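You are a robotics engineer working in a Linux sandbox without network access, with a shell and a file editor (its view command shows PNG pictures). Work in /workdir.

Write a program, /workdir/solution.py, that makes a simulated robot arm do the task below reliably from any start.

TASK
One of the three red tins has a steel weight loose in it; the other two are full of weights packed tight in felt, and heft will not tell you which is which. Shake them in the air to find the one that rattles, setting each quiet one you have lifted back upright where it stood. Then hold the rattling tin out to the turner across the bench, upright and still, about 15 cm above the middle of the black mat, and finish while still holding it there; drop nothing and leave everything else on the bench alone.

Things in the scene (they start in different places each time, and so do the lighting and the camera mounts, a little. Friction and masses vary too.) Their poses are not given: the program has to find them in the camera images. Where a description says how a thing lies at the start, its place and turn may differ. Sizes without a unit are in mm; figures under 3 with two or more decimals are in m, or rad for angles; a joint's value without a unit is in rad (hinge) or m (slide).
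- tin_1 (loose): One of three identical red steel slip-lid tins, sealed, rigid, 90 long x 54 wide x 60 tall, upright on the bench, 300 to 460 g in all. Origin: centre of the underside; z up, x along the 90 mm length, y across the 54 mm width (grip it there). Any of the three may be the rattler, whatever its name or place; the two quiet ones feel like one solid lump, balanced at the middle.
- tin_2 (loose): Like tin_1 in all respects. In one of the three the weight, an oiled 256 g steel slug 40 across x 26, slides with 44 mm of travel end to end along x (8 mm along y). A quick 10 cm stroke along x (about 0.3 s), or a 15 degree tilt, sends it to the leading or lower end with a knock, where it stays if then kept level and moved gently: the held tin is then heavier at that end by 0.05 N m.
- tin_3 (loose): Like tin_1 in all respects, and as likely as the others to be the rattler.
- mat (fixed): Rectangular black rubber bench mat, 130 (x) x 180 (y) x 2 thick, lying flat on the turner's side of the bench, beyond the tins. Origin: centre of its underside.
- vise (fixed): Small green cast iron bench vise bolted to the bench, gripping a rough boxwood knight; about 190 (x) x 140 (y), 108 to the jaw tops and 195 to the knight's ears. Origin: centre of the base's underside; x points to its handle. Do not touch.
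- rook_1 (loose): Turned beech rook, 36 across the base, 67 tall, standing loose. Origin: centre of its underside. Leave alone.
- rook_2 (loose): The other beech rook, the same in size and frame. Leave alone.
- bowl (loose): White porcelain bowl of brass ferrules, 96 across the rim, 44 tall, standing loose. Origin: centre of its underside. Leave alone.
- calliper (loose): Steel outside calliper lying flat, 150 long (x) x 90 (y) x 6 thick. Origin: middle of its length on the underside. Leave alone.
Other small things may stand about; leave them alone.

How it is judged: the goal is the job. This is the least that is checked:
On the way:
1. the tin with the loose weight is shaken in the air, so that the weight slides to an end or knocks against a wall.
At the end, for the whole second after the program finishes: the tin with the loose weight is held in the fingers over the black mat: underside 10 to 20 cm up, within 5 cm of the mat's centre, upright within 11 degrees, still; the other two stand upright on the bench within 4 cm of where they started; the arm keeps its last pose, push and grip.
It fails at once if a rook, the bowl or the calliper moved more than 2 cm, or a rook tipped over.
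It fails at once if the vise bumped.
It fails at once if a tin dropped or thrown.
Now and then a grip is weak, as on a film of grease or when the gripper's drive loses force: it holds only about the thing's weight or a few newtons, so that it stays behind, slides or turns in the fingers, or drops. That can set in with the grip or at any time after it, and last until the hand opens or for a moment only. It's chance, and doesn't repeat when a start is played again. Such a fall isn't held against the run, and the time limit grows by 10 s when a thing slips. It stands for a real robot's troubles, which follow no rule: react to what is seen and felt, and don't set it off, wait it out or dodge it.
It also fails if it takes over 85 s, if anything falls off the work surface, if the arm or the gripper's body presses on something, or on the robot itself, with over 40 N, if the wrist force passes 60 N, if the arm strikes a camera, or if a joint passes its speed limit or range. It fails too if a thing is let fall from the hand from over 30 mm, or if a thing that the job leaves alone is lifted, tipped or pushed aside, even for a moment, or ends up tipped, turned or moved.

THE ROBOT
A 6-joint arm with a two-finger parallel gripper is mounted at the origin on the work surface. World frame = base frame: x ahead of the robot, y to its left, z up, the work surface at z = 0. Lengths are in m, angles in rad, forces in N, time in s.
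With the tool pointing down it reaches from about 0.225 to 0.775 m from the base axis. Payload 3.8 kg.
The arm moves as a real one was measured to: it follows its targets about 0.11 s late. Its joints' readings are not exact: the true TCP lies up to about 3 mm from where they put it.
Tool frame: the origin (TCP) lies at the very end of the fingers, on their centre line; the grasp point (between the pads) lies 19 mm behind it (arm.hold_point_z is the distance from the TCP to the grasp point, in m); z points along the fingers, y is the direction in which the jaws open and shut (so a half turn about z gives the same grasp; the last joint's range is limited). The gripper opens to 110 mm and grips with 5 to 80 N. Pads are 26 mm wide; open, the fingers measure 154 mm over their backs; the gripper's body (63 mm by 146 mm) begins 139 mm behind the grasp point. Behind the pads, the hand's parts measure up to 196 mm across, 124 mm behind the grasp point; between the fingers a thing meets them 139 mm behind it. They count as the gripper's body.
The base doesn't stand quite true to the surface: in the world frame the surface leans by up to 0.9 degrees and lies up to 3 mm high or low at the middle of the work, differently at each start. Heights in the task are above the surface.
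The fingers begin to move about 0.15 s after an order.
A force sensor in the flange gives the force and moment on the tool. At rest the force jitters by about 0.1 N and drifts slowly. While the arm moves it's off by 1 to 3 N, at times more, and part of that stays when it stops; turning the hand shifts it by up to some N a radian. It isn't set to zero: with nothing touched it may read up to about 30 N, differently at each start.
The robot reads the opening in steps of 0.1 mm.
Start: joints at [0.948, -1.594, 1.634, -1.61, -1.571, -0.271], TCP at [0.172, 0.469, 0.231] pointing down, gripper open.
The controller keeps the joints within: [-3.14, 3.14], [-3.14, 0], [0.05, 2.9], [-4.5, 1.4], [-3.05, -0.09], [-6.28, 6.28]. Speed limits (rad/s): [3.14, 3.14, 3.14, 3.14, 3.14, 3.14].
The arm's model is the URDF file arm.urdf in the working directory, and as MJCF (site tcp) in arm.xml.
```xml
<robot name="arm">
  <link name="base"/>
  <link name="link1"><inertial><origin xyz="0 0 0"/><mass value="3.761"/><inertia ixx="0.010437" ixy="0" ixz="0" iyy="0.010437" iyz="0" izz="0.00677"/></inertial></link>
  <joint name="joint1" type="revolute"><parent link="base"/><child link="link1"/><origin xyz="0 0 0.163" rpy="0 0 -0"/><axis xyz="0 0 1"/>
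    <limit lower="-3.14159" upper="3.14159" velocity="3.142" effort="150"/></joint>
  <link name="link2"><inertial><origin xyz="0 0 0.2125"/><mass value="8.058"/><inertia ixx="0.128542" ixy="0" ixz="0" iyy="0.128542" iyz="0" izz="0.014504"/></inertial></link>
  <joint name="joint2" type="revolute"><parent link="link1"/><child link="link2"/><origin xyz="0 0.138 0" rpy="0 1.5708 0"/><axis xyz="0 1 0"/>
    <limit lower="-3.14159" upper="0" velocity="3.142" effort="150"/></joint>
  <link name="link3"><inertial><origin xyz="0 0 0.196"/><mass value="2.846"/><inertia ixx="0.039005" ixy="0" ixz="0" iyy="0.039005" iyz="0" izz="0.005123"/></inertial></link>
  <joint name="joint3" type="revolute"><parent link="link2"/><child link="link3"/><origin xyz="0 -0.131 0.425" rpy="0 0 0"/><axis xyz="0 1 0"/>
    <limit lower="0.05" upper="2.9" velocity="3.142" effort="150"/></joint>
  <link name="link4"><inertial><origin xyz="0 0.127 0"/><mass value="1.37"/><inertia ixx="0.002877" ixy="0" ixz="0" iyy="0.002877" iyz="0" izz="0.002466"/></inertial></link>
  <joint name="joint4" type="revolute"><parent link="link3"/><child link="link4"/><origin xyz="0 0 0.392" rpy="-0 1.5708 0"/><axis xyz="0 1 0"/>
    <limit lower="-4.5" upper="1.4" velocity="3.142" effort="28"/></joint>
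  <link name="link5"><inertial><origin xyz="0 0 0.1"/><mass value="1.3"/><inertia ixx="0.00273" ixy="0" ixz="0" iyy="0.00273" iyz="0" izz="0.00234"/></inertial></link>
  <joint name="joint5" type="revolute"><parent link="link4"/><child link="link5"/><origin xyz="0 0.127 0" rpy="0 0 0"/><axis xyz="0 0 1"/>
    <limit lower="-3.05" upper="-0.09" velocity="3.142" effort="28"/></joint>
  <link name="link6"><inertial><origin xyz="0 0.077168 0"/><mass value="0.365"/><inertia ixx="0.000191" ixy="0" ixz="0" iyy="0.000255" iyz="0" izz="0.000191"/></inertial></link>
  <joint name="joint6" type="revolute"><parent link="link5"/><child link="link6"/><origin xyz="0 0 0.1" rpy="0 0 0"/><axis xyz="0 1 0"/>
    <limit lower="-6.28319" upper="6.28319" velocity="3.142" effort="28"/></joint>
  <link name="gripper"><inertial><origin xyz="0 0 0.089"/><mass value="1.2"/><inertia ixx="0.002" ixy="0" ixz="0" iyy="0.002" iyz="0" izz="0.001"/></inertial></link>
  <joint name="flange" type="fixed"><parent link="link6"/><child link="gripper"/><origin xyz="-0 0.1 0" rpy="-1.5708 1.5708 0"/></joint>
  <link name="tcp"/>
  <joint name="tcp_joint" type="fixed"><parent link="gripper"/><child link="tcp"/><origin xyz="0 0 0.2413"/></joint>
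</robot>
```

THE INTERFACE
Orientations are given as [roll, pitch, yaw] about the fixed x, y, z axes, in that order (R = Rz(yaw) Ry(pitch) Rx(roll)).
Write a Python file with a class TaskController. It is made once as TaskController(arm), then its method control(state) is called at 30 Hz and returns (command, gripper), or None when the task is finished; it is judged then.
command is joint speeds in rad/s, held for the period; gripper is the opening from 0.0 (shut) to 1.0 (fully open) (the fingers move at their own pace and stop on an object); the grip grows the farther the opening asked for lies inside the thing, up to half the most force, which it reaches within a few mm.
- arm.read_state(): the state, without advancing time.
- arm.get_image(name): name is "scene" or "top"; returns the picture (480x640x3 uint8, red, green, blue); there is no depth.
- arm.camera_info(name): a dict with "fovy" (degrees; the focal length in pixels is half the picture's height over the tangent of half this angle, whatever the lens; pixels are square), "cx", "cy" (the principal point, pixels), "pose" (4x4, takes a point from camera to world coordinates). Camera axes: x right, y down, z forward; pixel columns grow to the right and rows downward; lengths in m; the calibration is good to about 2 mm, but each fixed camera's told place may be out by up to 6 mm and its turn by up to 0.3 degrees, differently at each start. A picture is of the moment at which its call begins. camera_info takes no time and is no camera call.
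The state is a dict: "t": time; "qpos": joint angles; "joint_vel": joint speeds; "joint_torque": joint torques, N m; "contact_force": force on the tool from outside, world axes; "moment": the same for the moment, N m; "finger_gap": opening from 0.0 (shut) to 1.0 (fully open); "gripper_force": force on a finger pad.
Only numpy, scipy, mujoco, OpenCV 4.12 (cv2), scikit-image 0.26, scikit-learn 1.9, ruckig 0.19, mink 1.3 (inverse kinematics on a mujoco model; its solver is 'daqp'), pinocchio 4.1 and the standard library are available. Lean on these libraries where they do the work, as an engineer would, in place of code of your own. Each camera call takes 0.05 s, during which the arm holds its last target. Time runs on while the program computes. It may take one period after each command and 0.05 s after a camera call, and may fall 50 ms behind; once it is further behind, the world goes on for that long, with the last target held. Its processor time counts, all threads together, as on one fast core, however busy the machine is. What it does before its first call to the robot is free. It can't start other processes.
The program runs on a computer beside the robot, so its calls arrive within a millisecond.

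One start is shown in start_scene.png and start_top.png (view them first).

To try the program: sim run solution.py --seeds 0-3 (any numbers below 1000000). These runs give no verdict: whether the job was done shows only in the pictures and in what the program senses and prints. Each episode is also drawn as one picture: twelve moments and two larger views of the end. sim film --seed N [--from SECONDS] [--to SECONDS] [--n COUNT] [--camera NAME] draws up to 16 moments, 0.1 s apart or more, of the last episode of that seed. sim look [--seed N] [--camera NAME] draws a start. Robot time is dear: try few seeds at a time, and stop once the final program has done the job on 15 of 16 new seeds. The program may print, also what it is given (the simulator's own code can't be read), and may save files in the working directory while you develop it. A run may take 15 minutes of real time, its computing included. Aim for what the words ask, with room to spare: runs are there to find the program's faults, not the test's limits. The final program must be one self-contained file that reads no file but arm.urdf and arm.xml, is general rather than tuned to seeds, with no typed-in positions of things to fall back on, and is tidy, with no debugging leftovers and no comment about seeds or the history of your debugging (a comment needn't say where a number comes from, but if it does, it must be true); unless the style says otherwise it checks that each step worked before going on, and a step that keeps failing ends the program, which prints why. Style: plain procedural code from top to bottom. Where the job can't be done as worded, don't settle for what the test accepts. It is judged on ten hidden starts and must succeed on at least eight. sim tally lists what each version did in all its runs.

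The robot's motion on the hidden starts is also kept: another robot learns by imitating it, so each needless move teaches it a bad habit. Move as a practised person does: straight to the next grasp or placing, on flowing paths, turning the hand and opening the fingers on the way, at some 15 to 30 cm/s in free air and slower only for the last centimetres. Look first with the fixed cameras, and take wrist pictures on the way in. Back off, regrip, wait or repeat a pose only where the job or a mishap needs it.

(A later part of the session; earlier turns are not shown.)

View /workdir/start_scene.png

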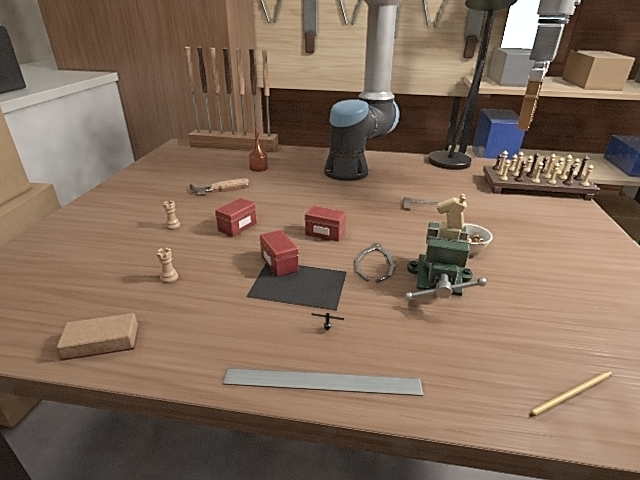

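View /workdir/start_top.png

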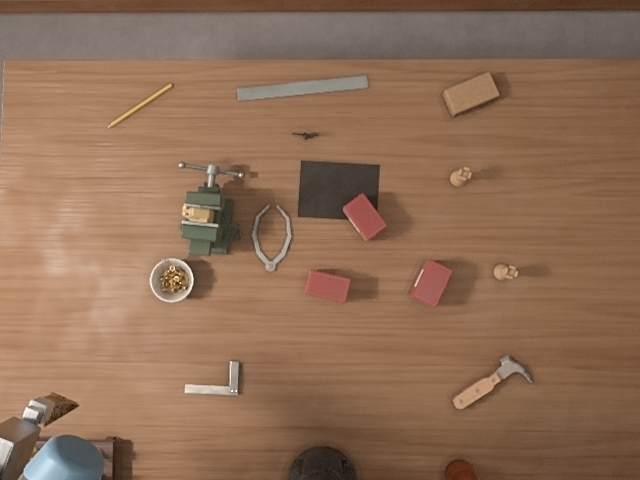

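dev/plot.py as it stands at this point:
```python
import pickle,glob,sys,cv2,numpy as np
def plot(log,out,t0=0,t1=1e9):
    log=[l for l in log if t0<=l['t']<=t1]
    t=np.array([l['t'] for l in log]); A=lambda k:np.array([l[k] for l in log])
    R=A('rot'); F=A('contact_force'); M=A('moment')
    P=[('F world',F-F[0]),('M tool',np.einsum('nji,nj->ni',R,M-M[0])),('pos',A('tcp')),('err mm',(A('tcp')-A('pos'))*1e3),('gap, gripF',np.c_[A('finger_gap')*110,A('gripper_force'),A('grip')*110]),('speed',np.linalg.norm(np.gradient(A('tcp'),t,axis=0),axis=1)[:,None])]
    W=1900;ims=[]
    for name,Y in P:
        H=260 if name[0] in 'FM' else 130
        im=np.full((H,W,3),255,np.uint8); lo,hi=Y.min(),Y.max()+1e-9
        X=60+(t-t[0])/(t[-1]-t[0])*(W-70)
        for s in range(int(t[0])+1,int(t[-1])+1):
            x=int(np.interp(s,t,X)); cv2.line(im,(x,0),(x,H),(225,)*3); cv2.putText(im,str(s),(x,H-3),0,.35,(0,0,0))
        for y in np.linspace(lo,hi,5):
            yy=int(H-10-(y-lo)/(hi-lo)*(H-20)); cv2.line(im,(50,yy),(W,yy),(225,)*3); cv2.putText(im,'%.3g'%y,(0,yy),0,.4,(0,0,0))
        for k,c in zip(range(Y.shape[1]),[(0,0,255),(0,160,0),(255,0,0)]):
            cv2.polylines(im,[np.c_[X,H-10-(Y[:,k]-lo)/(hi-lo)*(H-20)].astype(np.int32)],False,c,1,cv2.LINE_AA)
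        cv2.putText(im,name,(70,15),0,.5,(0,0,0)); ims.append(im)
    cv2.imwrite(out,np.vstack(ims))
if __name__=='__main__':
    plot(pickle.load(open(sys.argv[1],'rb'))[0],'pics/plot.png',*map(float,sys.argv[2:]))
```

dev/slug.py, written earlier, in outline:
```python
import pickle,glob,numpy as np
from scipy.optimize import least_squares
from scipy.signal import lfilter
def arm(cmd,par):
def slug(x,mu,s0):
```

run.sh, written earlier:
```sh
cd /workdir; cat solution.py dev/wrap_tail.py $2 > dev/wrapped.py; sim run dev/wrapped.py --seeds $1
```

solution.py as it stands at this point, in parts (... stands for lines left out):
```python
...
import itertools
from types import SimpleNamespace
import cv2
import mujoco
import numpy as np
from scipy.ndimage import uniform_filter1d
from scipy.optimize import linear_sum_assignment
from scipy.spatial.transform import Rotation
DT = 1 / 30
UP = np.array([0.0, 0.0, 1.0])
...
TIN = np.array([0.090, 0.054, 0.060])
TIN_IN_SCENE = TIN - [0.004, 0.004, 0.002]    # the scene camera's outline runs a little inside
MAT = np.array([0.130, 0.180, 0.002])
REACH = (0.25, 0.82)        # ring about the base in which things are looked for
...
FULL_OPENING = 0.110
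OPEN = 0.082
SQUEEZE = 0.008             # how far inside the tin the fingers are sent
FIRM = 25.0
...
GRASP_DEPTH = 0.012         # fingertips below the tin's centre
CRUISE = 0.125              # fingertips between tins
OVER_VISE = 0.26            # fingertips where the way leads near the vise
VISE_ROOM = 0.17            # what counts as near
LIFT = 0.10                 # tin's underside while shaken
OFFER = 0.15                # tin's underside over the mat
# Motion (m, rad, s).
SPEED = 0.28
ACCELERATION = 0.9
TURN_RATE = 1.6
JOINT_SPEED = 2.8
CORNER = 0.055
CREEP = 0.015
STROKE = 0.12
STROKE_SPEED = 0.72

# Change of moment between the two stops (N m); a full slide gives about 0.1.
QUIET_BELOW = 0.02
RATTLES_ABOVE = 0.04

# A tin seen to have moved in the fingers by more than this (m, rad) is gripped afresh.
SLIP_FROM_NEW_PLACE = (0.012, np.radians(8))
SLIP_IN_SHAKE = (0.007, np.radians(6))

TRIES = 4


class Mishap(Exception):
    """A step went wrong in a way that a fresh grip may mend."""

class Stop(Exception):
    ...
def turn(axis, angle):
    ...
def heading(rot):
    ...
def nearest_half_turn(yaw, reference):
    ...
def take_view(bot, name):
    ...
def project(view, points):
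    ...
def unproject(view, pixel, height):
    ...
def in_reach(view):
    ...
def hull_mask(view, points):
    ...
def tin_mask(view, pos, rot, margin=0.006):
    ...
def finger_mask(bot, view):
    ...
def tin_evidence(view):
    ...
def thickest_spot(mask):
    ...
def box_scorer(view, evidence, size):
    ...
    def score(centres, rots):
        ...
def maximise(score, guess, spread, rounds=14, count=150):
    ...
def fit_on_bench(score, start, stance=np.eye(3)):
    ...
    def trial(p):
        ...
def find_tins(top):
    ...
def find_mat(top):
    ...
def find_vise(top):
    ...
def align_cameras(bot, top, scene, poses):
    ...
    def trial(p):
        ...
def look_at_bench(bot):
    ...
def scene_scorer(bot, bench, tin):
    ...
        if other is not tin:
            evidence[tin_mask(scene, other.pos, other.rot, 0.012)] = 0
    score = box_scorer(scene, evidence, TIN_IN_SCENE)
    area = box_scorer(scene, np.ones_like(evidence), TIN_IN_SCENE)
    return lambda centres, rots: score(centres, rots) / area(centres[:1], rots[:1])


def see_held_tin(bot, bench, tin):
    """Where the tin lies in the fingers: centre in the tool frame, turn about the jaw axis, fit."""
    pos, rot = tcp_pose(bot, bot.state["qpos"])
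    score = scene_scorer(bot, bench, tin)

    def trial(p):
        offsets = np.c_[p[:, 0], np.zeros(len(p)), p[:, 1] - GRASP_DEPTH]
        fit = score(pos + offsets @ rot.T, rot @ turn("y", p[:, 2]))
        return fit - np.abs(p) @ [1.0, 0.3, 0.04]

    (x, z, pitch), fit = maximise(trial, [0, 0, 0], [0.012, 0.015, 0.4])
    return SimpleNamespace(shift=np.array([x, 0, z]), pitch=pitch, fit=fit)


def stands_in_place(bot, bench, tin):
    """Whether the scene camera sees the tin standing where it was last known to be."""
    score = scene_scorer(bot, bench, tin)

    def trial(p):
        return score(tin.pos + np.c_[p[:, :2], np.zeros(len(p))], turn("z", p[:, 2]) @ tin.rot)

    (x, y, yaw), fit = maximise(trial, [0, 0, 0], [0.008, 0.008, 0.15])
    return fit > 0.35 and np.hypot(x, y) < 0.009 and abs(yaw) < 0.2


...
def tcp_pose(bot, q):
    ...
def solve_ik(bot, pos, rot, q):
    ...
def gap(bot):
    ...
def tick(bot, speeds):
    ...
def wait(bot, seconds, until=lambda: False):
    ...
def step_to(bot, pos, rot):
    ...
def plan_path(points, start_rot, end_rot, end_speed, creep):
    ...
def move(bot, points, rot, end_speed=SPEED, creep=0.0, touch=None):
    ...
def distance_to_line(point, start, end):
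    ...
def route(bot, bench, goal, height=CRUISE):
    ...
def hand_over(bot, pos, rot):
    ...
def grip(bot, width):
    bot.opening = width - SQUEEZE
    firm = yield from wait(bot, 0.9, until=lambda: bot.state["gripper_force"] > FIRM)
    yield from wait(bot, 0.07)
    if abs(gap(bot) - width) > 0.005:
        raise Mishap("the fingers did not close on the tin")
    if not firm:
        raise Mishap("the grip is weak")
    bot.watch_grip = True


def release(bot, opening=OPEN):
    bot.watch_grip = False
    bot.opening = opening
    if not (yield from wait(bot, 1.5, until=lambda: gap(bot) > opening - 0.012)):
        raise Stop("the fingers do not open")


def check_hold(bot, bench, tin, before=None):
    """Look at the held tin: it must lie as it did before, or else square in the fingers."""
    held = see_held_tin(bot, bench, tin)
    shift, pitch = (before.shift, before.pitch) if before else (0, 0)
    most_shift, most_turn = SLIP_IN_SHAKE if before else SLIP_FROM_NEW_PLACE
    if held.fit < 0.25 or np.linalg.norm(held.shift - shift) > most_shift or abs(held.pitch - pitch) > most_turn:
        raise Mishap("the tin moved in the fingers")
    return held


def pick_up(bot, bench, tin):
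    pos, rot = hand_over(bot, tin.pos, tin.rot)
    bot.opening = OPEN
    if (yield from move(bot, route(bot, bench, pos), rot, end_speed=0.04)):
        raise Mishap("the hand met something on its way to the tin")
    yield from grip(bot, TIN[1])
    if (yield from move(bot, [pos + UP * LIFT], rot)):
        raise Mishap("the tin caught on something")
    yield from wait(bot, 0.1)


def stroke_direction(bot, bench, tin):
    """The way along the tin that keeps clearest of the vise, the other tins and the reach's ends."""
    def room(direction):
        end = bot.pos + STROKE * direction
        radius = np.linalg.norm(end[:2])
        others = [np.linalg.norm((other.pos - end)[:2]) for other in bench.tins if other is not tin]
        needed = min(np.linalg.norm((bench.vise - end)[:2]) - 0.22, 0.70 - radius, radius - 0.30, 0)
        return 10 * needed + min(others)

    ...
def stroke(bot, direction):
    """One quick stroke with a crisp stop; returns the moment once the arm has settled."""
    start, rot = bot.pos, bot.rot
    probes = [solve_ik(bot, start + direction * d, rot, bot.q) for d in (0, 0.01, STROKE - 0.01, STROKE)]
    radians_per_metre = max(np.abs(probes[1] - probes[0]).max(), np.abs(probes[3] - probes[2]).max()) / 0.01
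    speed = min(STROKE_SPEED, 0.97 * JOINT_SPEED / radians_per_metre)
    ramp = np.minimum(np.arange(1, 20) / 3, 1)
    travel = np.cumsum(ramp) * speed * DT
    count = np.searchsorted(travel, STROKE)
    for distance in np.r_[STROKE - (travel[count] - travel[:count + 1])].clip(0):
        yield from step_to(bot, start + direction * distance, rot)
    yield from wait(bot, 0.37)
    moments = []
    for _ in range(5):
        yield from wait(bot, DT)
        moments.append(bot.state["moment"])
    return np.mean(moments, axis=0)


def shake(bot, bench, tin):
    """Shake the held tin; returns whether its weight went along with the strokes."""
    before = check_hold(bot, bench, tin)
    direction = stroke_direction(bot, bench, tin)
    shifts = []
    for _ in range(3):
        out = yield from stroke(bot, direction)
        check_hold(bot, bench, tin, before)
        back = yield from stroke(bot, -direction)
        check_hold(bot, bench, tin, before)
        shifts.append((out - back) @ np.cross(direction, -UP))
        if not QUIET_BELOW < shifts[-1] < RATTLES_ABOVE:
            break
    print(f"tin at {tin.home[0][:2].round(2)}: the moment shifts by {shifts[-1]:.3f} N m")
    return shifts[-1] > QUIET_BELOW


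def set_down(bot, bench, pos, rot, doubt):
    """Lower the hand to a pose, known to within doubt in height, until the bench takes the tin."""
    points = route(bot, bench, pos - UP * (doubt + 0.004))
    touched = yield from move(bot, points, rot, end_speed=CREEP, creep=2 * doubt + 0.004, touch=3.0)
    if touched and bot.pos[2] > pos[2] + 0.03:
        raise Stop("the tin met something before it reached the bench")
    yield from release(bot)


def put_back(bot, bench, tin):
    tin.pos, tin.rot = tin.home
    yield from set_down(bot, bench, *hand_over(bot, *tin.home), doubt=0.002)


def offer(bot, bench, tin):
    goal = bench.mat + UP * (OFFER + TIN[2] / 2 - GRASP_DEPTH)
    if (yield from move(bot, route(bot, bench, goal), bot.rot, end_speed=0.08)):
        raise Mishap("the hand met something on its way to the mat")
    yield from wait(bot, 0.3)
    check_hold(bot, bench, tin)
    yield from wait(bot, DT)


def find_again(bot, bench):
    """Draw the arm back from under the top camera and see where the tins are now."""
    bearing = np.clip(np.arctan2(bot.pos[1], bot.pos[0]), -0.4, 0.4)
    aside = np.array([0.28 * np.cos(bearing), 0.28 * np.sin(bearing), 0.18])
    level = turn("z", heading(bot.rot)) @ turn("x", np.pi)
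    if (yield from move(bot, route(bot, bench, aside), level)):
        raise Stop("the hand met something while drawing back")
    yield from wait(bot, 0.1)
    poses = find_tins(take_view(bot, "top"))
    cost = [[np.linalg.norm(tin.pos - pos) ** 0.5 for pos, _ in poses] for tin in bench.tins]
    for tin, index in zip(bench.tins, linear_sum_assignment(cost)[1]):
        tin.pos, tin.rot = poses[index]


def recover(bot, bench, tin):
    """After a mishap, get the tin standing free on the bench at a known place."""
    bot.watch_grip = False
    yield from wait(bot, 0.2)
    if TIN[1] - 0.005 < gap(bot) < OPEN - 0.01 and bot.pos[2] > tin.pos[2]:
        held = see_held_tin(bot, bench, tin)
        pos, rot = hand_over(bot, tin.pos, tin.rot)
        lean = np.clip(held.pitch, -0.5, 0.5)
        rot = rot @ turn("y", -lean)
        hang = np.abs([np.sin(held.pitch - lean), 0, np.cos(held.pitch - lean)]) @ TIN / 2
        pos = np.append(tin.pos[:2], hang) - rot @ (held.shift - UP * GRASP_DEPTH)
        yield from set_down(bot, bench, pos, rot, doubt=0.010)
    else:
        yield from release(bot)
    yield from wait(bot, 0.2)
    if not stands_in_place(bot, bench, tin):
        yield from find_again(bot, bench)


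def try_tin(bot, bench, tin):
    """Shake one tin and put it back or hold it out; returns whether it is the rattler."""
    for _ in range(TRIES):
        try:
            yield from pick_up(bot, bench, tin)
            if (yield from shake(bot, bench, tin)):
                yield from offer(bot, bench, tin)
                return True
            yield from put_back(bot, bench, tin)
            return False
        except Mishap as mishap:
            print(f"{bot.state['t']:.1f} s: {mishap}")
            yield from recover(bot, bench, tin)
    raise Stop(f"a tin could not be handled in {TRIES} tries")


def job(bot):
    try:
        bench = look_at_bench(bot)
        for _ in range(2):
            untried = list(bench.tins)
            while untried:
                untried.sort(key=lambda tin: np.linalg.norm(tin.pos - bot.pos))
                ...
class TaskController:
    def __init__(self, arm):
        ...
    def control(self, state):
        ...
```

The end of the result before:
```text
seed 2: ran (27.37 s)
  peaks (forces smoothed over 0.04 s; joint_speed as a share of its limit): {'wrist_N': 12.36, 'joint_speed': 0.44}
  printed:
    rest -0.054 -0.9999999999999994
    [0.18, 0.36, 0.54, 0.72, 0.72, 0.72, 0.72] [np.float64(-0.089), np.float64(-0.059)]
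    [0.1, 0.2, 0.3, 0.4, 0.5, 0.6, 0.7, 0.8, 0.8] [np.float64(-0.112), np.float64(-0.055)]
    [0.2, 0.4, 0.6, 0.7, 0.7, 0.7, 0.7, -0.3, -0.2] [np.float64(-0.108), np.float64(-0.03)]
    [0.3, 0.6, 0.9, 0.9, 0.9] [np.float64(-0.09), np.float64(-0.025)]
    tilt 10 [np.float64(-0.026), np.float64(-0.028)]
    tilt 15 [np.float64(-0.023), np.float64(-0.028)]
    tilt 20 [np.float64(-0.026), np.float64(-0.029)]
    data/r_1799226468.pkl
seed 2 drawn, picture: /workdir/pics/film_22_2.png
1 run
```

```bash
cd /workdir; python dev/plot.py data/r_1799226468.pkl 3 27; python - <<'E'
import pickle,numpy as np,sys
sys.path.insert(0,'.')
from solution import *
np.set_printoptions(precision=3,suppress=True,linewidth=200)
log,pics,info=pickle.load(open('data/r_1799226468.pkl','rb'))
m=mujoco.MjModel.from_xml_path('arm.xml'); bot=SimpleNamespace(model=m,data=mujoco.MjData(m))
for l in log[::3]:
  if l['t']>21.5:
    p,r=tcp_pose(bot,l['qpos']); print(round(l['t'],2),np.degrees(np.arcsin(r[2,:2])),(l['moment']@r),l['contact_force'],l['gripper_force'])
E
```

View /workdir/pics/plot.png

```text
21.6 [0.002 0.051] [ 0.075 -0.033 -0.037] [-1.068 -2.341 -9.15 ] 39.87408173125914
21.7 [0.002 0.051] [ 0.075 -0.025 -0.033] [-0.812 -2.394 -9.184] 39.87411762794636
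21.8 [0.002 0.051] [ 0.074 -0.028 -0.036] [-0.932 -2.394 -9.396] 39.874289571530426
21.9 [0.336 0.061] [ 0.054  0.102 -0.036] [-1.584 -3.614 -9.211] 39.874028622530204
22.0 [3.253 0.097] [ 0.079 -0.009 -0.027] [-1.126 -3.941 -9.119] 39.87423335474432
22.1 [8.865 0.159] [ 0.08  -0.528 -0.012] [-0.879 -2.716 -8.27 ] 39.87424451242987
22.2 [14.935  0.178] [ 0.089 -1.104  0.001] [-0.288 -1.305 -8.785] 39.874151964322664
22.3 [18.726  0.139] [ 0.064 -1.497  0.006] [ 0.572 -0.815 -9.723] 39.874295657482435
22.4 [19.754  0.088] [ 0.075 -1.338  0.004] [-0.399 -2.361 -9.309] 39.87408530549146
22.5 [19.95  0.06] [ 0.085 -1.31  -0.007] [-0.894 -2.709 -9.485] 39.8741164483954
22.6 [19.985  0.052] [ 0.073 -1.308 -0.002] [-0.787 -2.636 -9.551] 39.874331458563574
22.7 [19.991  0.05 ] [ 0.076 -1.308  0.001] [-0.694 -2.675 -9.252] 39.87400873761089
22.8 [19.924  0.054] [ 0.101 -1.337 -0.004] [-0.481 -2.525 -9.435] 39.873971781180444
22.9 [18.092  0.11 ] [ 0.089 -1.442  0.004] [ 0.293 -1.147 -9.518] 39.87397795336619
23.0 [13.173  0.18 ] [ 0.074 -1.006  0.001] [-0.767 -1.831 -8.9  ] 39.87413921357074
23.1 [6.944 0.201] [ 0.074 -0.426 -0.018] [-1.105 -2.481 -9.044] 39.874211390133496
23.2 [2.131 0.133] [ 0.08   0.083 -0.028] [-1.494 -3.22  -9.02 ] 39.874166822255575
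23.3 [0.426 0.058] [ 0.084  0.044 -0.025] [-1.025 -2.283 -9.045] 39.87403557061498
23.4 [0.081 0.05 ] [ 0.078 -0.019 -0.022] [-0.735 -1.602 -9.292] 39.874150328050746
23.5 [0.016 0.05 ] [ 0.073 -0.029 -0.032] [-1.12  -2.067 -8.873] 39.87413188379833
23.6 [0.005 0.05 ] [ 0.076 -0.031 -0.036] [-1.206 -2.093 -9.143] 39.87402010964615
23.7 [0.003 0.051] [ 0.07  -0.029 -0.031] [-0.953 -2.148 -8.915] 39.87414329621515
23.8 [0.002 0.051] [ 0.067 -0.018 -0.022] [-0.636 -2.004 -9.081] 39.87414284154056
23.9 [0.002 0.051] [ 0.064 -0.025 -0.038] [-1.07  -2.084 -9.06 ] 39.87406349723642
24.0 [-0.332  0.051] [ 0.088 -0.159 -0.031] [-0.091 -1.3   -9.202] 39.874081363991536
24.1 [-3.25   0.092] [ 0.083 -0.034 -0.04 ] [ 0.528 -1.273 -9.131] 39.874138519949156
24.2 [-8.864  0.18 ] [ 0.043  0.486 -0.049] [-0.421 -2.415 -8.34 ] 39.87387172263425
24.3 [-14.931   0.198] [ 0.059  1.055 -0.062] [-1.566 -3.203 -9.551] 39.87401727787528
24.4 [-18.72    0.149] [ 0.075  1.442 -0.065] [ -1.877  -4.    -10.142] 39.87411400808014
24.5 [-19.747   0.083] [ 0.073  1.285 -0.07 ] [-0.888 -2.794 -9.541] 39.87417262912459
24.6 [-19.944   0.053] [ 0.061  1.256 -0.072] [-0.812 -2.463 -9.222] 39.87424197402561
24.7 [-19.98   0.05] [ 0.063  1.263 -0.061] [-0.442 -2.452 -9.453] 39.873975063328544
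24.8 [-19.987   0.048] [ 0.053  1.257 -0.062] [-0.677 -2.384 -9.352] 39.874118403490684
24.9 [-19.92    0.055] [ 0.058  1.285 -0.066] [-1.087 -2.751 -9.405] 39.87425830940538
25.0 [-18.084   0.113] [ 0.065  1.392 -0.07 ] [ -1.697  -2.796 -10.   ] 39.874215476434074
25.1 [-13.164   0.184] [ 0.071  0.959 -0.055] [-1.141 -3.376 -9.282] 39.87424799789096
25.2 [-6.939  0.203] [ 0.096  0.376 -0.05 ] [-0.324 -1.685 -9.831] 39.87420874183954
25.3 [-2.128  0.13 ] [ 0.084 -0.138 -0.042] [ 0.169 -0.729 -9.876] 39.874230232690024
25.4 [-0.423  0.068] [ 0.07  -0.1   -0.043] [-0.574 -1.832 -9.296] 39.87448492825024
25.5 [-0.078  0.056] [ 0.076 -0.032 -0.036] [-1.426 -2.376 -9.073] 39.87442740967708
25.6 [-0.012  0.053] [ 0.071 -0.029 -0.042] [-1.122 -2.76  -8.968] 39.874392754654764
25.7 [-0.001  0.052] [ 0.079 -0.024 -0.033] [-1.341 -2.347 -9.109] 39.87427995240978
25.8 [0.002 0.051] [ 0.074 -0.029 -0.044] [-0.988 -2.485 -8.961] 39.87429839311517
25.9 [0.002 0.051] [ 0.07  -0.034 -0.043] [-0.962 -2.675 -9.161] 39.87432605691538
```

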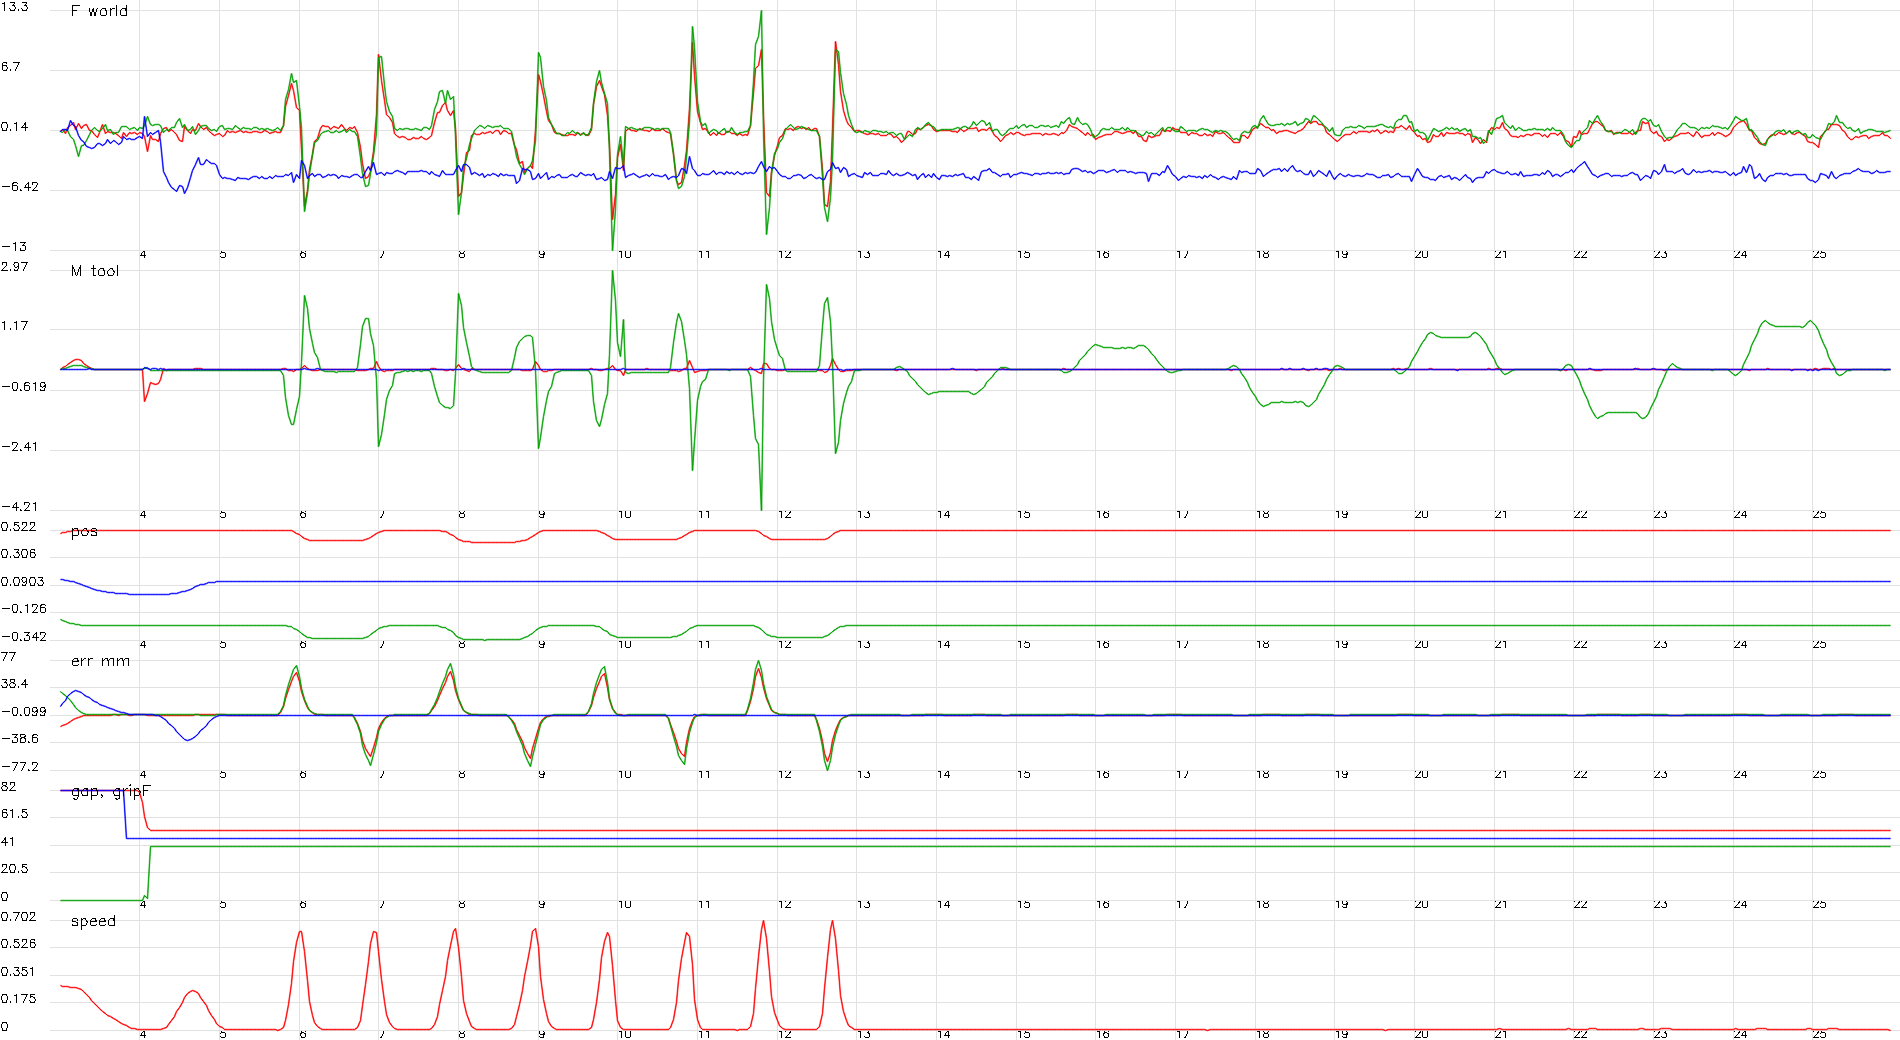

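```bash
cd /workdir/dev; cat > slug3.py <<'E'
from slug import *
def slug2(x,z,mu,s0):
    v=np.gradient(x,h); N=np.maximum(9.81+np.gradient(np.gradient(z,h),h),0); s=s0; u=0; S=[]; kn=0
    for vi,n in zip(v.tolist(),N.tolist()):
        f=mu*n*h; u+=max(-f,min(f,vi-u)); s+=(u-vi)*h
        if abs(s)>.022: s=.022 if s>0 else -.022; u=vi
        S.append(s)
    return np.array(S)
if __name__=='__main__':
  V=([.18,.36,.54,.72,.72,.72,.72],[.1,.2,.3,.4,.5,.6,.7,.8,.8],[.2,.4,.6,.7,.7,.7,.7,-.3,-.2],[.3,.6,.9,.9,.9])
  c=[0];ks=[]
  for v in V:
    for sg in (1,-1): c+=list(c[-1]+sg*np.cumsum(v)/30); c+=[c[-1]]*20; ks.append(int(len(c)/30/h)-5)
  tt,x=arm(np.array(c),par); obs=-np.array([-.089,-.059,-.112,-.055,-.108,-.03,-.09,-.025])/2.51; s0=.054/2.51
  print('obs',((obs-s0)*1e3).round(0))
  for mu in (.26,.3,.33,.36,.4):
    for s in (-.012,-.006,0): print(mu,s,((slug2(x,0*x,mu,s)[ks]-s)*1e3).round(0))
  def test(vx,vz):
    L=sum(vx)/30; n=len(vx); cx=np.r_[0,np.cumsum(np.r_[vx,[0]*18,-np.array(vx),[0]*18])/30]; cz=np.r_[0,np.cumsum(np.r_[vz,[0]*18,vz,[0]*18])/30]
    _,x=arm(cx,par); _,z=arm(cz,par); k=int((n+18)/30/h)
    print(np.round(vx,2),np.round(vz,2),'L',round(L,3),'z',z.min().round(3),z[k].round(3),'amax',(np.abs(np.diff(x,2)).max()/h/h).round(1),(np.diff(z,2).min()/h/h).round(1),'\n    ',[[int(np.diff(slug2(x,z,mu,s0)[[-1,k]])[0]*1e3) for s0 in (-.022,0,.022)] for mu in (.1,.2,.3,.4,.5,.6,.7)])
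  test([.18,.36,.54,.72,.72,.72,.72],[0]*7)
  test([.2,.4,.6,.7,.7,.7,.7,-.3,-.2],[0]*9)
  test([.15,.3,.45,.6,.7,.7,.7,.7,-.5,-.4],[0]*10)
  test([.12,.24,.36,.48,.6,.7,.7,.7,.7,-.7,-.5],[0]*11)
  test([.1,.2,.3,.4,.5,.6,.7,.7],[-.15,-.3,-.3,-.2,0,.2,.35,.4])
  test([.1,.2,.3,.4,.5,.6,.65,.65],[-.2,-.4,-.4,-.25,0,.25,.5,.5])
  test([0,.05,.15,.3,.45,.6,.65,.65,.65],[-.15,-.3,-.4,-.35,-.15,.1,.3,.45,.5])
  test([0,.05,.15,.3,.45,.6,.65,.65,.65,-.3],[-.15,-.3,-.4,-.35,-.15,.1,.3,.45,.5,0])
  test([0,.05,.15,.3,.45,.55,.55,.55,.55,-.3,-.1],[-.15,-.3,-.4,-.35,-.15,.1,.3,.45,.5,0,0])
E
python slug3.py
```

```text
[0.028 0.039 0.039] 0.00035141699436153084
obs [ 14.   2.  23.   0.  22. -10.  14. -12.]
0.26 -0.012 [ 29.  -5.  34. -10.  34. -10.  34. -10.]
0.26 -0.006 [ 23. -11.  28. -16.  28. -16.  28. -16.]
0.26 0 [ 11. -17.  22. -22.  22. -22.  22. -22.]
0.3 -0.012 [18.  4. 34.  2. 31. -7. 32. -8.]
0.3 -0.006 [ 14.   0.  28.  -4.  25. -13.  26. -14.]
0.3 0 [ 14.  -6.  22. -10.  19. -19.  20. -20.]
0.33 -0.012 [13.  0. 25. -0. 26. -0. 24.  0.]
0.33 -0.006 [13.  0. 25. -0. 26. -6. 18. -6.]
0.33 0 [ 13.   0.  22.  -3.  22. -12.  12. -12.]
0.36 -0.012 [11.  0. 19. -0. 24.  0. 17.  7.]
0.36 -0.006 [11.  0. 19. -0. 24. -1. 11.  1.]
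0.36 0 [11.  0. 19. -0. 22. -7.  5. -5.]
0.4 -0.012 [ 9.  0. 14. -0. 21.  0. 10.  9.]
0.4 -0.006 [ 9.  0. 14. -0. 21.  0.  3.  2.]
0.4 0 [ 9.  0. 14. -0. 21. -1. -0. -1.]
[0.18 0.36 0.54 0.72 0.72 0.72 0.72] [0 0 0 0 0 0 0] L 0.132 z 0.0 0.0 amax 6.4 0.0 
     [[44, 44, 44], [44, 44, 42], [14, 20, 27], [9, 9, 11], [3, 3, 3], [0, 0, 0], [0, 0, 0]]
[ 0.2  0.4  0.6  0.7  0.7  0.7  0.7 -0.3 -0.2] [0 0 0 0 0 0 0 0 0] L 0.117 z 0.0 0.0 amax 9.0 0.0 
     [[44, 44, 44], [44, 44, 44], [38, 41, 41], [20, 21, 23], [12, 12, 12], [6, 6, 6], [2, 2, 2]]
[ 0.15  0.3   0.45  0.6   0.7   0.7   0.7   0.7  -0.5  -0.4 ] [0 0 0 0 0 0 0 0 0 0] L 0.113 z 0.0 0.0 amax 10.9 0.0 
     [[44, 44, 44], [44, 44, 44], [44, 44, 44], [34, 34, 34], [22, 22, 22], [14, 14, 14], [8, 8, 8]]
[ 0.12  0.24  0.36  0.48  0.6   0.7   0.7   0.7   0.7  -0.7  -0.5 ] [0 0 0 0 0 0 0 0 0 0 0] L 0.113 z 0.0 0.0 amax 12.8 0.0 
     [[43, 43, 43], [44, 44, 44], [44, 44, 44], [43, 43, 43], [30, 30, 30], [21, 21, 21], [14, 14, 14]]
[0.1 0.2 0.3 0.4 0.5 0.6 0.7 0.7] [-0.15 -0.3  -0.3  -0.2   0.    0.2   0.35  0.4 ] L 0.117 z -0.026 -0.0 amax 5.7 -2.6 
     [[44, 44, 44], [44, 44, 44], [26, 26, 26], [12, 12, 12], [4, 4, 4], [1, 1, 1], [0, 0, 0]]
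[0.1  0.2  0.3  0.4  0.5  0.6  0.65 0.65] [-0.2  -0.4  -0.4  -0.25  0.    0.25  0.5   0.5 ] L 0.113 z -0.034 -0.0 amax 5.5 -3.5 
     [[44, 44, 44], [44, 44, 44], [25, 25, 25], [12, 12, 12], [5, 5, 5], [1, 1, 1], [0, 0, 0]]
[0.   0.05 0.15 0.3  0.45 0.6  0.65 0.65 0.65] [-0.15 -0.3  -0.4  -0.35 -0.15  0.1   0.3   0.45  0.5 ] L 0.117 z -0.037 -0.0 amax 5.7 -3.1 
     [[44, 44, 44], [44, 44, 44], [29, 30, 30], [15, 15, 15], [7, 7, 7], [2, 2, 2], [0, 0, 0]]
[ 0.    0.05  0.15  0.3   0.45  0.6   0.65  0.65  0.65 -0.3 ] [-0.15 -0.3  -0.4  -0.35 -0.15  0.1   0.3   0.45  0.5   0.  ] L 0.107 z -0.037 -0.0 amax 8.4 -3.1 
     [[44, 44, 44], [44, 44, 44], [37, 37, 37], [22, 22, 22], [13, 13, 13], [7, 7, 7], [4, 4, 4]]
[ 0.    0.05  0.15  0.3   0.45  0.55  0.55  0.55  0.55 -0.3  -0.1 ] [-0.15 -0.3  -0.4  -0.35 -0.15  0.1   0.3   0.45  0.5   0.    0.  ] L 0.092 z -0.037 -0.0 amax 7.6 -3.1 
     [[44, 44, 44], [44, 44, 44], [29, 29, 29], [17, 17, 17], [10, 10, 10], [5, 5, 5], [3, 3, 3]]
```

```bash
cd /workdir; python - <<'E'
import re
s=open('solution.py').read()
def sub(a,b):
    global s
    assert a in s,a
    s=s.replace(a,b)
def func(name,new):
    global s
    m=re.search(r'^def %s\(.*?(?=^\S)'%name+'',s[s.index('def %s('%name):].replace('\n','\n'),re.S|re.M) 
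    i=s.index('def %s('%name); j=s.index('\n\n\n',i)
    s=s[:i]+new.strip('\n')+s[j:]
sub('''STROKE = 0.12
STROKE_SPEED = 0.72
''','''
# One stroke of the shake, as a speed for each period: a run-up, then a snap back
# that stops the lagging arm sharply enough to throw even a sticky weight forward.
STROKE = np.array([0.15, 0.3, 0.45, 0.6, 0.7, 0.7, 0.7, 0.7, -0.5, -0.4])
STROKE_ROOM = 0.14
''')
sub("QUIET_BELOW = 0.02\nRATTLES_ABOVE = 0.04","QUIET_BELOW = 0.022\nRATTLES_ABOVE = 0.045")
sub('''# A tin seen to have moved in the fingers by more than this (m, rad) is gripped afresh.
SLIP_FROM_NEW_PLACE = (0.012, np.radians(8))
SLIP_IN_SHAKE = (0.007, np.radians(6))
''','''# A tin seen to have moved in the fingers by more than this is gripped afresh.
SLIP_SHIFT = 0.009
SLIP_TURN = np.radians(7)
''')
sub("end = bot.pos + STROKE * direction","end = bot.pos + STROKE_ROOM * direction")
func('stroke','''
def stroke(bot, direction, speeds):
    """One quick stroke; returns the moment once the arm has settled."""
    start, rot = bot.pos, bot.rot
    for distance in np.cumsum(speeds) * DT:
        yield from step_to(bot, start + direction * distance, rot)
    yield from wait(bot, 0.33)
    moments = []
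    for _ in range(5):
        yield from wait(bot, DT)
        moments.append(bot.state["moment"])
    return np.mean(moments, axis=0)


def stroke_speeds(bot, direction):
    """The stroke, slowed if need be to what the joints allow."""
    along = np.linspace(0, STROKE_ROOM, 6)
    joints = [solve_ik(bot, bot.pos + direction * distance, bot.rot, bot.q) for distance in along]
    radians_per_metre = np.abs(np.diff(joints, axis=0)).max() / along[1]
    return STROKE * min(1, 0.93 * JOINT_SPEED / (radians_per_metre * STROKE.max()))
''')
func('shake','''
def shake(bot, bench, tin):
    """Shake the held tin; returns whether its weight went along with the strokes."""
    direction = stroke_direction(bot, bench, tin)
    speeds = stroke_speeds(bot, direction)
    for _ in range(3):
        out = yield from stroke(bot, direction, speeds)
        check_hold(bot, bench, tin)
        back = yield from stroke(bot, -direction, speeds)
        check_hold(bot, bench, tin)
        shift = (out - back) @ np.cross(direction, -UP)
        print(f"tin from {tin.home[0][:2].round(2)}: the moment shifts by {shift:.3f} N m")
        if not QUIET_BELOW < shift < RATTLES_ABOVE:
            break
    return shift > QUIET_BELOW
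''')
func('check_hold','''
def check_hold(bot, bench, tin):
    held = see_held_tin(bot, bench, tin)
    if held.fit < SEEN or np.linalg.norm(held.shift) > SLIP_SHIFT or abs(held.pitch) > SLIP_TURN:
        raise Mishap("the tin moved in the fingers")
''')
sub("TRIES = 4","SEEN = 0.25                 # least share of a tin's outline that must look red\nTRIES = 5")
sub("    return fit > 0.35 and np.hypot(x, y) < 0.009 and abs(yaw) < 0.2","    return fit > SEEN and np.hypot(x, y) < 0.009 and abs(yaw) < 0.2")
sub('''        return score(tin.pos + np.c_[p[:, :2], np.zeros(len(p))], turn("z", p[:, 2]) @ tin.rot)
''','''        fit = score(tin.pos + np.c_[p[:, :2], np.zeros(len(p))], turn("z", p[:, 2]) @ tin.rot)
        return fit - np.abs(p) @ [2.0, 2.0, 0.1]
''')
sub("np.abs(p) @ [1.0, 0.3, 0.04]","np.abs(p) @ [3.0, 1.0, 0.04]")
sub('''def see_held_tin(''','''def sight_on_gripped_tin(bot, bench, tin):
    """Trim the scene camera's place so that it sees the tin just gripped where it is known to be."""
    score = scene_scorer(bot, bench, tin)
    across = np.array(bot.arm.camera_info("scene")["pose"])[:3, :2].T

    def trial(p):
        return score(tin.pos + p @ across, np.tile(tin.rot, (len(p), 1, 1))) - np.abs(p).sum(1)

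    mismatch, fit = maximise(trial, [0, 0], [0.004, 0.004], rounds=5, count=80)
    if fit > SEEN:
        bot.camera_shift["scene"] = bot.camera_shift["scene"] - mismatch @ across


def see_held_tin(''')
sub('''    yield from grip(bot, TIN[1])
''','''    yield from grip(bot, TIN[1])
    sight_on_gripped_tin(bot, bench, tin)
''')
sub('''    yield from wait(bot, 0.07)
    if abs(gap''','''    yield from wait(bot, DT)
    if abs(gap''')
sub('''    yield from wait(bot, 0.1)


def stroke_direction''','''    yield from wait(bot, 0.1)
    check_hold(bot, bench, tin)


def stroke_direction''')
sub('''pos - UP * (doubt + 0.004))''','''pos - UP * doubt)''')
sub("creep=2 * doubt + 0.004","creep=2 * doubt + 0.003")
func('put_back','''
def put_back(bot, bench, tin):
    lifted_here = np.linalg.norm(tin.pos - tin.home[0]) < 0.02
    if not lifted_here:
        tin.pos, tin.rot = tin.home
    yield from set_down(bot, bench, *hand_over(bot, tin.pos, tin.rot), doubt=0.0005 if lifted_here else 0.006)
    if not stands_in_place(bot, bench, tin):
        raise Mishap("the tin is not seen standing in its place")
''')
func('recover','''
def recover(bot, bench, tin):
    """After a mishap, get the tin standing free on the bench at a known place."""
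    bot.watch_grip = False
    yield from wait(bot, 0.15)
    if abs(gap(bot) - TIN[1]) < 0.005 and bot.pos[2] > tin.pos[2]:
        held = see_held_tin(bot, bench, tin)
        pos, rot = hand_over(bot, tin.pos, tin.rot)
        lean = np.clip(held.pitch, -0.5, 0.5)
        rot = rot @ turn("y", -lean)
        hang = np.abs([np.sin(held.pitch - lean), 0, np.cos(held.pitch - lean)]) @ TIN / 2
        pos = np.append(tin.pos[:2], hang) - rot @ (held.shift - UP * GRASP_DEPTH)
        if bot.pos[2] > pos[2] + 0.005:
            yield from set_down(bot, bench, pos, rot, doubt=0.008)
    yield from release(bot)
    if not stands_in_place(bot, bench, tin):
        yield from find_again(bot, bench)
''')
func('try_tin','''
def try_tin(bot, bench, tin):
    """Shake one tin and put it back or hold it out; returns whether it is the rattler."""
    rattles = None
    for _ in range(TRIES):
        try:
            yield from pick_up(bot, bench, tin)
            if rattles is None:
                rattles = bool((yield from shake(bot, bench, tin)))
            yield from (offer if rattles else put_back)(bot, bench, tin)
            return rattles
        except Mishap as mishap:
            print(f"{bot.state['t']:.1f} s: {mishap}")
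            yield from recover(bot, bench, tin)
            if rattles is False and np.linalg.norm(tin.pos - tin.home[0]) < 0.02:
                return False
    raise Stop(f"a tin could not be handled in {TRIES} tries")
''')
open('solution.py','w').write(s)
E
sh dev/run.sh 1-4
```

```text
seed 1: ran (16.66 s, 0.12 s of it while the program computed)
  peaks (forces smoothed over 0.04 s; joint_speed as a share of its limit): {'wrist_N': 15.79, 'joint_speed': 0.65}
  printed:
       held 3.8 [0.4 0.7] -1.2 0.63
       held 4.7 [1.9 0.8] -1.3 0.61
       held 5.6 [0.1 0.7] -0.9 0.63
    tin from [0.41 0.17]: the moment shifts by 0.014 N m
       stands True
    9.7 s: the fingers lost their hold
       stands True
       held 12.2 [ 0.  -0.2] 2.0 0.76
       held 13.1 [-0.  -0.4] 2.7 0.53
       held 14.0 [ 0. -0.] 1.9 0.76
    tin from [0.55 0.05]: the moment shifts by 0.114 N m
       held 15.2 [-0.  -0.4] 1.4 0.79
    holding the rattling tin over the mat
    data/r_1799226612.pkl
seed 2: ran (22.35 s, 0.13 s of it while the program computed)
  peaks (forces smoothed over 0.04 s; joint_speed as a share of its limit): {'wrist_N': 16.08, 'joint_speed': 0.49}
  printed:
       held 4.2 [0. 0.] -0.4 0.66
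       held 5.0 [-0.  -0.9] -0.7 0.68
       held 5.9 [-0.  0.] -0.8 0.66
    tin from [0.52 0.13]: the moment shifts by 0.005 N m
       stands True
       held 10.7 [ 0. -0.] -1.8 0.61
       held 11.6 [0.4 0. ] 0.2 0.6
       held 12.5 [ 0. -0.] -2.0 0.62
    tin from [ 0.48 -0.02]: the moment shifts by 0.005 N m
       stands True
       held 17.6 [-0.   0.7] -1.5 0.69
       held 18.5 [0.  1.1] -0.7 0.71
       held 19.4 [-0.   0.7] -1.3 0.69
    tin from [ 0.52 -0.23]: the moment shifts by 0.122 N m
       held 20.9 [ 1.3 -0.1] -0.4 0.63
    holding the rattling tin over the mat
    data/r_1799226602.pkl
seed 3: ran (10.71 s, 0.12 s of it while the program computed)
  peaks (forces smoothed over 0.04 s; joint_speed as a share of its limit): {'wrist_N': 14.35, 'joint_speed': 0.44}
  printed:
    4.0 s: the fingers lost their hold
       stands True
       held 5.9 [-0.1 -1.5] 2.0 0.57
       held 6.8 [-0.1 -1. ] -0.1 0.6
       held 7.7 [-0.2 -1.2] 2.0 0.56
    tin from [ 0.47 -0.12]: the moment shifts by 0.107 N m
       held 9.2 [-0.6 -1.2] -0.3 0.61
    holding the rattling tin over the mat
    data/r_1799226587.pkl
seed 4: ran (30.84 s, 0.09 s of it while the program computed)
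  peaks (forces smoothed over 0.04 s; joint_speed as a share of its limit): {'wrist_N': 16.8, 'joint_speed': 0.55}
  printed:
    3.4 s: the fingers lost their hold
       stands True
       held 5.3 [-0.  -1.4] -2.0 0.46
       held 6.2 [ 0. -1.] 0.0 0.59
       held 7.1 [-0.1 -1.1] -2.1 0.46
    tin from [0.46 0.07]: the moment shifts by -0.029 N m
       stands True
       held 11.9 [0.  0.3] 5.2 0.16
    11.9 s: the tin moved in the fingers
       held 12.0 [0.  0.9] 1.1 0.16
       stands True
       held 15.6 [-0.  -0.2] 0.1 0.2
    15.6 s: the tin moved in the fingers
       held 15.8 [ 0.  -0.5] -0.6 0.2
       stands True
       held 19.4 [-0.  -0.1] -0.0 0.2
    19.4 s: the tin moved in the fingers
       held 19.6 [ 0.  -0.4] -0.4 0.2
       stands True
       held 23.2 [ 0.  -0.8] -0.4 0.2
    23.2 s: the tin moved in the fingers
       held 23.4 [-0.  -0.8] 0.1 0.2
       stands True
       held 27.0 [-0.  -0.4] 0.0 0.2
    27.0 s: the tin moved in the fingers
       held 27.2 [-0.  -0.6] -0.4 0.2
       stands True
    stopped: a tin could not be handled in 5 tries
    data/r_1799226634.pkl
seed 1 drawn, picture: /workdir/pics/film_26_1.png
seed 2 drawn, picture: /workdir/pics/film_26_2.png
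seed 3 drawn, picture: /workdir/pics/film_26_3.png
seed 4 drawn, picture: /workdir/pics/film_26_4.png
4 run
```

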